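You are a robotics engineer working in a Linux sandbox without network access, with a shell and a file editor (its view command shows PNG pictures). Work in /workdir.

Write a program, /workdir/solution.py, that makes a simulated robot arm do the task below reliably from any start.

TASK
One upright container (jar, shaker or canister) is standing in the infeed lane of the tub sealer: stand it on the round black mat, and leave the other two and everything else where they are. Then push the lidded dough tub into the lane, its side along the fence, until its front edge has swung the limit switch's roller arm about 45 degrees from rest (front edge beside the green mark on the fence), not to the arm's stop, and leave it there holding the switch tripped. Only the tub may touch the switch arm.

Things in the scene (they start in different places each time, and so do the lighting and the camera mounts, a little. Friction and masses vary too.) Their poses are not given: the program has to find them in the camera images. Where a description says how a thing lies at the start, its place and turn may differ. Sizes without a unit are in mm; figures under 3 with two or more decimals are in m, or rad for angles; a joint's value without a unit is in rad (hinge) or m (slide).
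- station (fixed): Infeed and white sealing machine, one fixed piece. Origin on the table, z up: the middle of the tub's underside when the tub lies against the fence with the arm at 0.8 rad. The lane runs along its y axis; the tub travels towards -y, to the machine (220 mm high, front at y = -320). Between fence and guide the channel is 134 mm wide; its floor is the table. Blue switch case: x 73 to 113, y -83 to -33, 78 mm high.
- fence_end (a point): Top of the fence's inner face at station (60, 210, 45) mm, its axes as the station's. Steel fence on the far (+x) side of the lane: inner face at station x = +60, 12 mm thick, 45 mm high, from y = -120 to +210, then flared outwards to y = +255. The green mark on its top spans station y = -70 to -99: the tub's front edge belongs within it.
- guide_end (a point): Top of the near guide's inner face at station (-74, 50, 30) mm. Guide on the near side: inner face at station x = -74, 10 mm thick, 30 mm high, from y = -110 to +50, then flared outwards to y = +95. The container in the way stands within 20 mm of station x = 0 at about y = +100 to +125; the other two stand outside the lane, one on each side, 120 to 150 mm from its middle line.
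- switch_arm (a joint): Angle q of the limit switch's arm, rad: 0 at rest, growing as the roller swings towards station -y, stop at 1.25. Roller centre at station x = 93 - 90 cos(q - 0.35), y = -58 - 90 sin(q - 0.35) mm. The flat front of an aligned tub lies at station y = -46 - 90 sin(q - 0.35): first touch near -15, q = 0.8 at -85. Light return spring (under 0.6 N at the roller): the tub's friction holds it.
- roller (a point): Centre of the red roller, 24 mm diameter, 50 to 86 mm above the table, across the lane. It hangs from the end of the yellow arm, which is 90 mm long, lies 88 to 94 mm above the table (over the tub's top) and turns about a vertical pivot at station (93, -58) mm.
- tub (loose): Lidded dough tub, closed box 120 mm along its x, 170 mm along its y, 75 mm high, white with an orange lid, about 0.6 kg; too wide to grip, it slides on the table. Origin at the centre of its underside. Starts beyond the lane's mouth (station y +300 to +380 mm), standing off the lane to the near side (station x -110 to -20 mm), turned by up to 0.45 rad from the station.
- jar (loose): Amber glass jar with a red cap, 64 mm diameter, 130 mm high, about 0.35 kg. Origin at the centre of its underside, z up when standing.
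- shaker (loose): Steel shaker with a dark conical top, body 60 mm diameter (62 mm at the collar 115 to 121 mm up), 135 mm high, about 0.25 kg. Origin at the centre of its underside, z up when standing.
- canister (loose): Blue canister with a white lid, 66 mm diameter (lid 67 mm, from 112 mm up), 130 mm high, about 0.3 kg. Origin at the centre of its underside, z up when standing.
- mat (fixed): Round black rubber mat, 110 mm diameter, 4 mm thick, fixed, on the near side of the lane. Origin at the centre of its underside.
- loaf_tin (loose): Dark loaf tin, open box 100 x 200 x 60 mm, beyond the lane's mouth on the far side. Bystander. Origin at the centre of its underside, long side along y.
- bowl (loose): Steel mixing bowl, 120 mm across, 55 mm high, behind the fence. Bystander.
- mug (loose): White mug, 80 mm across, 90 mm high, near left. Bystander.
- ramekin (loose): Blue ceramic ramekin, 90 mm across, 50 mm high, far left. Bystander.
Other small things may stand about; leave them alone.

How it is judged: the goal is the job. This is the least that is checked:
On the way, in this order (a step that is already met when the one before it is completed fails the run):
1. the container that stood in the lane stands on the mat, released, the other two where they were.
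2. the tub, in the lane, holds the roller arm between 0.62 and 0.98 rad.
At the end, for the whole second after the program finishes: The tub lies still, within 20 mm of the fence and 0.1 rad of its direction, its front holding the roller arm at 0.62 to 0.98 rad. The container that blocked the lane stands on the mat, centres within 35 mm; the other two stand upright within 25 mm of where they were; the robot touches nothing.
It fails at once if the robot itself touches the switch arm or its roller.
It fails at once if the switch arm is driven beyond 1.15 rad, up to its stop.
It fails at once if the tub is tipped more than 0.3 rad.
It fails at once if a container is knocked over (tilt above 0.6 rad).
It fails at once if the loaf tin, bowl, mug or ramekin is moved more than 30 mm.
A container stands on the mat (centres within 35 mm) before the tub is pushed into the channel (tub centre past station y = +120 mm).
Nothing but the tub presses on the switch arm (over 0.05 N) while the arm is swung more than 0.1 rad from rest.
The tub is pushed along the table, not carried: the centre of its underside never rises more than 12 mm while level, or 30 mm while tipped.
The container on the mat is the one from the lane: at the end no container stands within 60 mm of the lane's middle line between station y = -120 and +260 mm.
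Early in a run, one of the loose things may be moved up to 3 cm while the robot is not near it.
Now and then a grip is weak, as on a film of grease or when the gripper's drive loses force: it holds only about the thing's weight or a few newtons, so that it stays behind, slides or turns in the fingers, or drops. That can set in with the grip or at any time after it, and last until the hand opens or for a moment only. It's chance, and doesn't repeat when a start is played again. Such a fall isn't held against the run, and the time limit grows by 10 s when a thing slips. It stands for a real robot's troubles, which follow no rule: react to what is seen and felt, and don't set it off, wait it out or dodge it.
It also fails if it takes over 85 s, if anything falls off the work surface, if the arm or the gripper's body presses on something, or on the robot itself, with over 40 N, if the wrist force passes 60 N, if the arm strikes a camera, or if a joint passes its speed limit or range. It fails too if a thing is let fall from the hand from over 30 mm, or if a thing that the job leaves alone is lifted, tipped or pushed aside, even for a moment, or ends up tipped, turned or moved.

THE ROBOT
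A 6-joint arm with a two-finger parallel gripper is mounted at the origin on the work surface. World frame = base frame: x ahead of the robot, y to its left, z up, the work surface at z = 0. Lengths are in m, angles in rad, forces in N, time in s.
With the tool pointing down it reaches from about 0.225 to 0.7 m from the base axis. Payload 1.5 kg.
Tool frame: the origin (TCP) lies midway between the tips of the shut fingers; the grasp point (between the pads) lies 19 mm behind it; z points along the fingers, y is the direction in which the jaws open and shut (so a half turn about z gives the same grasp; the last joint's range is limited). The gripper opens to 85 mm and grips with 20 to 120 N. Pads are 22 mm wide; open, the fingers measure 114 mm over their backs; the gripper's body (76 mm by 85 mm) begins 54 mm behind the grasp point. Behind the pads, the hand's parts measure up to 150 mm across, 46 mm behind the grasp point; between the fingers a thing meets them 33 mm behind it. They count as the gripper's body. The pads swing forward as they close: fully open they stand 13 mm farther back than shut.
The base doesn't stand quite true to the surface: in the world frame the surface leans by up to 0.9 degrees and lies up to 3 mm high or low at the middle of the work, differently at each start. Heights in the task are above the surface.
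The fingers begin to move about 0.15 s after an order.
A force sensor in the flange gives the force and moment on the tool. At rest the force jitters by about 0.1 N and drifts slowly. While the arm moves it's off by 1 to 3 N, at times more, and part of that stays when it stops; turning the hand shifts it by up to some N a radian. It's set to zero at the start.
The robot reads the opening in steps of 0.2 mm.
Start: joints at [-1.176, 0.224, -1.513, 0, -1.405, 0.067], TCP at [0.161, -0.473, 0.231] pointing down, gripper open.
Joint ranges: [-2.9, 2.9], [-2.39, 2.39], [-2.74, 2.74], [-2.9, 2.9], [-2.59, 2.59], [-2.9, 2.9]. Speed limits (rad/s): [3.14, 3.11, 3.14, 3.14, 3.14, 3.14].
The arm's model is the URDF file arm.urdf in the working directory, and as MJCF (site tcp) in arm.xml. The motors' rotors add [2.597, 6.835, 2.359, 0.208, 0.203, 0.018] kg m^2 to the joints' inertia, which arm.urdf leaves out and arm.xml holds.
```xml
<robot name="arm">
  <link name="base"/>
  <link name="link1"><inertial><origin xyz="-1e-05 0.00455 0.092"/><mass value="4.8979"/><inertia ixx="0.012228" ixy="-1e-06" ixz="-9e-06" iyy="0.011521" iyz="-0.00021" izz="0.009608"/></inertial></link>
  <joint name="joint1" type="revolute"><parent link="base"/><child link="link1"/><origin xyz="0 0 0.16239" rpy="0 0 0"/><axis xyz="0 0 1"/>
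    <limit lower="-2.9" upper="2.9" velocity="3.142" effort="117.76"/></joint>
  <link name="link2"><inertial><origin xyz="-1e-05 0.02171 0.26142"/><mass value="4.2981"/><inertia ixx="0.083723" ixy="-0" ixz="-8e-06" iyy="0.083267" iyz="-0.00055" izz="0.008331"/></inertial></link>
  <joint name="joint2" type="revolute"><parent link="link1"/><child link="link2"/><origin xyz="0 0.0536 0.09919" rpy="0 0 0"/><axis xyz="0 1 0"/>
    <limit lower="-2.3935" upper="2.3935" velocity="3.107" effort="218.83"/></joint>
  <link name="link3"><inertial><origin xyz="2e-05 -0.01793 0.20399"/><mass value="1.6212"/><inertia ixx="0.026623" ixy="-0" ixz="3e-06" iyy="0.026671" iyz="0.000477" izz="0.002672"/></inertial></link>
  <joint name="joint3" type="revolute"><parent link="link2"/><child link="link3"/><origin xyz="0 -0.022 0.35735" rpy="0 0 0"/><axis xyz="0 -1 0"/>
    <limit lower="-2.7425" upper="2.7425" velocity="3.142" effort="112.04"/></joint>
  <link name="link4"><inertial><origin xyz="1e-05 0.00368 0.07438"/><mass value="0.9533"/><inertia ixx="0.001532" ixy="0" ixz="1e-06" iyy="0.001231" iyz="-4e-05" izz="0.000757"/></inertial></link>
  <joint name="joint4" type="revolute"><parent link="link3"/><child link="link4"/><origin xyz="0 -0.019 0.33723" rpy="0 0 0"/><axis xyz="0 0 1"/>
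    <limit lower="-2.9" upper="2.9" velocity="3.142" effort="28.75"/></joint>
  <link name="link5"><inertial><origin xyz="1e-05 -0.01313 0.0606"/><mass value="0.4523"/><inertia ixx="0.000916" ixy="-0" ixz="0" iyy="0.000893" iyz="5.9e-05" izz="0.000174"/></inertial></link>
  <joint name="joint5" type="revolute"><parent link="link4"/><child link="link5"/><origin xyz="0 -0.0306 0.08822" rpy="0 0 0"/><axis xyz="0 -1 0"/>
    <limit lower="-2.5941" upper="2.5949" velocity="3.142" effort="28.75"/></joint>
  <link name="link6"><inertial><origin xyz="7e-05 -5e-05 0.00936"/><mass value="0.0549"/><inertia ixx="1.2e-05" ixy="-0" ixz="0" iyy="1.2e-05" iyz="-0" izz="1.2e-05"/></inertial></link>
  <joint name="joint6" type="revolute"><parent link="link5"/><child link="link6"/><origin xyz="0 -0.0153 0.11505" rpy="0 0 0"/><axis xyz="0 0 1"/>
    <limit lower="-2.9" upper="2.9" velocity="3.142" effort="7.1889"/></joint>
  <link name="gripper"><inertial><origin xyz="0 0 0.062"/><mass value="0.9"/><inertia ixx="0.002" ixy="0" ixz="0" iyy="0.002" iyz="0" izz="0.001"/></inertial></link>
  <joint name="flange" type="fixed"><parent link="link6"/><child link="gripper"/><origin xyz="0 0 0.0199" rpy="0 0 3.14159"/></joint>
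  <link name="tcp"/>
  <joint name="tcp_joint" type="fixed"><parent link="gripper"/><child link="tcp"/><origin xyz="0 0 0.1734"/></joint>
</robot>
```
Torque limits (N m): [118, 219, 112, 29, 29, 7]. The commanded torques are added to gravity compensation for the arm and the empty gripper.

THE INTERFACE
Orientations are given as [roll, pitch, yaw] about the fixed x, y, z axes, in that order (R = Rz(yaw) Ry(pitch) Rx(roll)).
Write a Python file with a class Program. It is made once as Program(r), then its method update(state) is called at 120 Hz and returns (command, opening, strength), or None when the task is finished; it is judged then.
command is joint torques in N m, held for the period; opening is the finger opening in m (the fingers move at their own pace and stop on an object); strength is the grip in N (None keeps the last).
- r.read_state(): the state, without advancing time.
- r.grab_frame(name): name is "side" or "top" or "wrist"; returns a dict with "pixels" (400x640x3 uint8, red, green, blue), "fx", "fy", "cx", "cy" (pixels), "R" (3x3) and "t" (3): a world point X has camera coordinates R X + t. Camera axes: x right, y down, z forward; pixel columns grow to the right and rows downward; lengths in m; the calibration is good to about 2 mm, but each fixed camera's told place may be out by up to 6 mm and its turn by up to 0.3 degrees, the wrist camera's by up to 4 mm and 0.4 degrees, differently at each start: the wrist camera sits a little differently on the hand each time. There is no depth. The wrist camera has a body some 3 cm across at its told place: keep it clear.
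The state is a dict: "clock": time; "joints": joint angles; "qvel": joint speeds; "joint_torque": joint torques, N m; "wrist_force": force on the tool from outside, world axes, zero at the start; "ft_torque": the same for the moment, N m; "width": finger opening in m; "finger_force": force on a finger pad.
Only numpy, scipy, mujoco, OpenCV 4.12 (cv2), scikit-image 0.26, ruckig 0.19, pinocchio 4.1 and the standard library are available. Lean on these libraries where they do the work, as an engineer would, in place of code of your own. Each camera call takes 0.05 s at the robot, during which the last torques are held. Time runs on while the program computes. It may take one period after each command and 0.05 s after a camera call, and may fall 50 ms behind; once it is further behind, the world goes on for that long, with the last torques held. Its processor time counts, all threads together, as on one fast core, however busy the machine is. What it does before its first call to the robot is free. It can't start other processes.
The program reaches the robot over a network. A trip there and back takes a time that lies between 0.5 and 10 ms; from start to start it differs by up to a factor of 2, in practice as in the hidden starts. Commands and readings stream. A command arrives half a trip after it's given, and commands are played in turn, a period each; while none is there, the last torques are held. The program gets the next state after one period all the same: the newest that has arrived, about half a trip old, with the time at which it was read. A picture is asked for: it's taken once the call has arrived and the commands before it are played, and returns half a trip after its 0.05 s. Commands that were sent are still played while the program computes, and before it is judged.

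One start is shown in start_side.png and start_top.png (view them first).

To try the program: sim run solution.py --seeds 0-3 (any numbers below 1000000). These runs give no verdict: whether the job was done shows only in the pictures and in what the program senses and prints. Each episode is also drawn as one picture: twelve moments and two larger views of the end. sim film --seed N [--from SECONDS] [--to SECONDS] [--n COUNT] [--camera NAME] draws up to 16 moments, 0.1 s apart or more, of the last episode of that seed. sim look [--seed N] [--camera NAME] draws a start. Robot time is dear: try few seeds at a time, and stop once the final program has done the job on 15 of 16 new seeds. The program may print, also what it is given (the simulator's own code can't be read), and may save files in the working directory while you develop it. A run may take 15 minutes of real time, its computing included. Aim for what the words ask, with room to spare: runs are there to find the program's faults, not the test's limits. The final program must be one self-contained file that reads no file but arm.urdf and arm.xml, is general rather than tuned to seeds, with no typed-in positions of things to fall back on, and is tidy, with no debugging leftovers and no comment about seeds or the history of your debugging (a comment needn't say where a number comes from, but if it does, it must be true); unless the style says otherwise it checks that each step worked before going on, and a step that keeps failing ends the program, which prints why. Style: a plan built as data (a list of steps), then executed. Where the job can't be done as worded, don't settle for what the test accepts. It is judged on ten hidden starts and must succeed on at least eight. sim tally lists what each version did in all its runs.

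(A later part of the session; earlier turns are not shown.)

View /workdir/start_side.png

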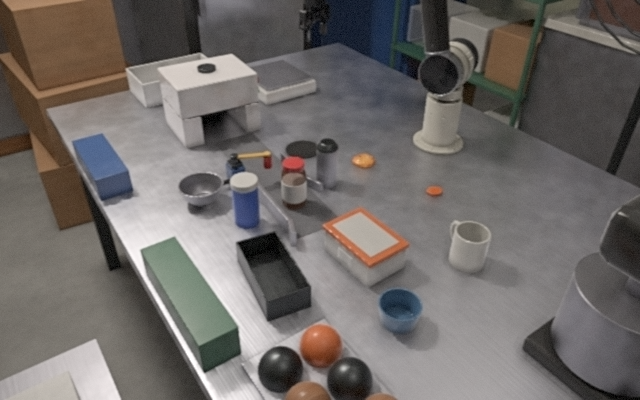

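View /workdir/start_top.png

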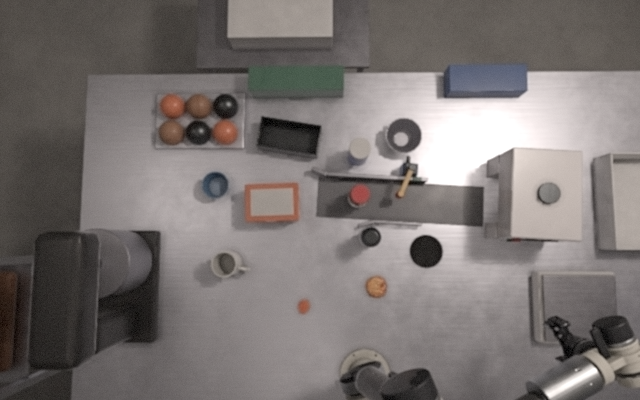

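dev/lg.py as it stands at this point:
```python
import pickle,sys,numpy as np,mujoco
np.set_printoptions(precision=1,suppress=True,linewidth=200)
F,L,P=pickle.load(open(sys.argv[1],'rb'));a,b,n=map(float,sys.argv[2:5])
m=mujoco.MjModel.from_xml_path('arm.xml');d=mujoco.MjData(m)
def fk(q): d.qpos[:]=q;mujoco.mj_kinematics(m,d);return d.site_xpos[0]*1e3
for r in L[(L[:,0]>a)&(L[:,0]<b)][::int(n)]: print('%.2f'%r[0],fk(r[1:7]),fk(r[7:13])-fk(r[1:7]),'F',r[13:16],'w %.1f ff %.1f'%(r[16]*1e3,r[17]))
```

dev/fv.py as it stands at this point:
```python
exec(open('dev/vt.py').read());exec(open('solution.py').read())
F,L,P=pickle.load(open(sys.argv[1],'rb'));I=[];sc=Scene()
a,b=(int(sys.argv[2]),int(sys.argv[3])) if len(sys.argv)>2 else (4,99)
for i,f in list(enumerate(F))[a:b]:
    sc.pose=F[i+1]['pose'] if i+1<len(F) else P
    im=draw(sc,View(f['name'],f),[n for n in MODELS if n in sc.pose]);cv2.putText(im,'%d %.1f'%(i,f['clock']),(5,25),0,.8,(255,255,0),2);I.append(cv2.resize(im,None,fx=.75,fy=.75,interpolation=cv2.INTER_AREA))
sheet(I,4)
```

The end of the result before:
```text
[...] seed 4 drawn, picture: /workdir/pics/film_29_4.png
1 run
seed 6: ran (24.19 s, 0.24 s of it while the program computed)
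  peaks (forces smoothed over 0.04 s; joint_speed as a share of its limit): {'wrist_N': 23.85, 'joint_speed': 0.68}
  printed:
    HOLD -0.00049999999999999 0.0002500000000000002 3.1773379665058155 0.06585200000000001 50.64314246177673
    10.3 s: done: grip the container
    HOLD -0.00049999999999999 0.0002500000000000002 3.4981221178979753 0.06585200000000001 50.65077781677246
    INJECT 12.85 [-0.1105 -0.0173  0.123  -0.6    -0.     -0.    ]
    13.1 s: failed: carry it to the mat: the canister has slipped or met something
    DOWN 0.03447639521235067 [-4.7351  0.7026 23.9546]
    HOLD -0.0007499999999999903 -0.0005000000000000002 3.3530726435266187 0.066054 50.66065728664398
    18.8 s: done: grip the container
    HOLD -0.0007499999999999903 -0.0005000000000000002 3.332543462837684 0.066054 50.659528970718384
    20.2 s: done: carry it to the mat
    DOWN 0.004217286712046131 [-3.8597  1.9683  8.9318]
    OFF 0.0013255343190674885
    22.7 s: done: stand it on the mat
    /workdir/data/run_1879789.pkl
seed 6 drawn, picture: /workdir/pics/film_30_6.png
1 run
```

```bash
cd /workdir; sim film --seed 4 --from 12.5 --to 14.0 --n 16 --camera wrist; python dev/lg.py data/run_1876890.pkl 12.4 13.6 3;  python dev/fv.py data/run_1876890.pkl 8 12; ls -t pics | head -3
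```

View /workdir/pics/v.png

```text
picture: /workdir/pics/part_0_4.png
12.41 [ 528.8 -126.   129.6] [ 1.7  1.8 -0. ] F [ 2.1 -0.7 -2.8] w 60.0 ff 49.0
12.43 [ 525.5 -129.4  129.7] [ 1.9  1.9 -0. ] F [ 1.4 -1.2 -2.5] w 60.0 ff 49.0
12.46 [ 521.9 -132.9  129.7] [ 1.9  2.  -0. ] F [ 2.1 -0.7 -2.4] w 60.0 ff 49.0
12.48 [ 518.1 -136.6  129.7] [ 2.   2.1 -0.1] F [ 1.3 -0.5 -2.8] w 60.0 ff 49.0
12.51 [ 514.2 -140.5  129.8] [ 2.   2.2 -0.1] F [ 1.8 -1.6 -2.3] w 60.0 ff 49.0
12.53 [ 510.3 -144.3  129.8] [ 2.   2.2 -0.1] F [ 1.7 -2.1 -2.7] w 60.0 ff 49.0
12.56 [ 506.4 -148.2  129.8] [ 2.   2.2 -0.1] F [ 1.3 -1.  -2.8] w 60.0 ff 49.0
12.58 [ 502.5 -152.1  129.9] [ 1.9  2.2 -0.1] F [ 2.  -0.4 -2.9] w 60.0 ff 49.0
12.61 [ 498.6 -155.9  129.9] [ 1.9  2.2 -0.1] F [ 2.  -0.1 -2.6] w 60.0 ff 49.0
12.63 [ 494.7 -159.8  129.9] [ 2.   2.2 -0.1] F [ 1.9 -0.6 -2.2] w 60.0 ff 49.0
12.66 [ 490.8 -163.7  129.9] [ 2.   2.2 -0.1] F [ 1.7 -0.4 -1.2] w 61.4 ff 1.3
12.68 [ 486.9 -167.6  130. ] [2.  2.1 0. ] F [ 3.2 -0.2  0.2] w 63.8 ff 0.0
12.71 [ 483.  -171.4  130. ] [2.  1.9 0.1] F [ 1.7 -0.6 -0.4] w 64.4 ff 0.0
12.73 [ 479.1 -175.3  130. ] [2.  1.8 0.2] F [ 1.3 -0.2 -0.3] w 64.4 ff 0.0
12.76 [ 475.2 -179.2  130.1] [2.1 1.8 0.2] F [1.3 0.2 1.5] w 64.4 ff 0.1
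12.78 [ 471.3 -183.   130.1] [2.  1.8 0.2] F [ 2.  -1.1  0. ] w 64.4 ff 0.0
12.81 [ 467.4 -186.9  130.1] [2.  1.8 0.1] F [ 2.5 -1.   0.4] w 64.4 ff 0.0
12.83 [ 463.4 -190.8  130.2] [2.  1.8 0.1] F [ 2.3 -0.6 -0.6] w 64.4 ff 0.0
12.86 [ 459.5 -194.6  130.2] [1.9 1.8 0. ] F [ 1.5 -0.1  0. ] w 64.4 ff 0.0
12.88 [ 455.6 -198.5  130.2] [1.9 1.8 0. ] F [ 2.2 -0.6  0.2] w 64.4 ff 0.0
12.91 [ 451.7 -202.4  130.3] [ 1.9  1.9 -0. ] F [ 1.5 -1.4  0.2] w 64.4 ff 0.0
12.93 [ 447.8 -206.3  130.3] [1.9 1.9 0. ] F [ 1.1 -1.5  0.4] w 64.4 ff 0.0
12.96 [ 444.1 -210.   130.3] [1.8 1.8 0. ] F [ 0.6 -1.5 -0.1] w 64.4 ff 0.0
12.98 [ 441.1 -212.9  130.3] [1.4 1.3 0. ] F [ 0.7 -2.5  0.9] w 64.4 ff 0.0
13.01 [ 439.3 -214.7  130.4] [0.8 0.8 0. ] F [ 0.4 -2.2  0.8] w 64.4 ff 0.0
13.03 [ 438.6 -215.4  130.4] [0.2 0.2 0. ] F [ 0.3 -2.2  0.3] w 64.4 ff 0.0
13.06 [ 438.5 -215.5  130.4] [-0.2 -0.1 -0. ] F [-0.3 -1.4 -0.1] w 64.4 ff 0.0
13.08 [ 438.5 -215.5  130.4] [-0.2 -0.1 -0. ] F [ 1.4  0.4 -0.1] w 64.4 ff 0.0
13.11 [ 438.5 -215.5  130.4] [-0.2 -0.1  0. ] F [ 1.3 -1.4  0. ] w 64.4 ff 0.0
13.13 [ 438.5 -215.5  130.4] [-0.2 -0.1 -0. ] F [ 1.5 -0.6  0. ] w 64.4 ff 0.0
13.16 [ 438.5 -215.5  130.4] [-0.2 -0.1 -0. ] F [ 1.6 -0.9  0. ] w 64.4 ff 0.0
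13.18 [ 438.5 -215.5  130.4] [-0.2 -0.1  0. ] F [ 1.7 -0.7  0.2] w 64.4 ff 0.0
13.21 [ 438.5 -215.5  130.3] [-0.2 -0.1  0.1] F [ 1.6 -0.6  0.2] w 64.4 ff 0.0
13.23 [ 438.5 -215.5  130.1] [-0.2 -0.1  0.2] F [ 1.4 -0.6  0.3] w 64.4 ff 0.0
13.26 [ 438.5 -215.5  129.9] [-0.1 -0.1  0.4] F [ 1.4 -0.3  0.5] w 64.4 ff 0.0
13.28 [ 438.5 -215.5  129.4] [-0.  -0.2  0.4] F [ 1.5 -0.2  0.8] w 64.4 ff 0.0
13.31 [ 438.5 -215.5  128.8] [ 0.  -0.2  0.4] F [ 1.4 -0.3  0.8] w 64.4 ff 0.0
13.33 [ 438.5 -215.5  128. ] [ 0.1 -0.2  0.4] F [ 0.7 -0.5  0.6] w 64.4 ff 0.0
13.36 [ 438.5 -215.5  127.1] [ 0.1 -0.2  0.4] F [ 0.9 -0.6  0.1] w 64.4 ff 0.0
13.38 [ 438.5 -215.5  126.3] [ 0.  -0.2  0.4] F [ 1.  -0.2  0.3] w 64.4 ff 0.0
13.41 [ 438.5 -215.5  125.4] [ 0.  -0.2  0.4] F [ 1.4 -0.6  0.1] w 64.4 ff 0.0
13.43 [ 438.5 -215.5  124.5] [-0.  -0.2  0.4] F [ 1.6 -0.1  0. ] w 64.4 ff 0.0
13.46 [ 438.5 -215.5  123.6] [-0.  -0.1  0.4] F [ 1.5 -0.8  0.2] w 64.4 ff 0.0
13.48 [ 438.5 -215.5  122.8] [-0.  -0.1  0.4] F [ 1.2 -0.9  0.2] w 64.4 ff 0.0
13.51 [ 438.4 -215.5  121.9] [-0.  -0.1  0.4] F [ 1.3 -1.   0.2] w 64.4 ff 0.0
13.53 [ 438.4 -215.5  121. ] [-0.  -0.1  0.4] F [ 1.3 -0.9 -0.1] w 64.4 ff 0.0
13.56 [ 438.4 -215.5  120.1] [-0.  -0.1  0.4] F [ 1.5 -0.9  0. ] w 64.4 ff 0.0
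13.58 [ 438.4 -215.5  119.3] [-0.  -0.1  0.4] F [ 1.3 -0.5  0.2] w 64.4 ff 0.0
v.png
part_0_4.png
film_30_6.png
```

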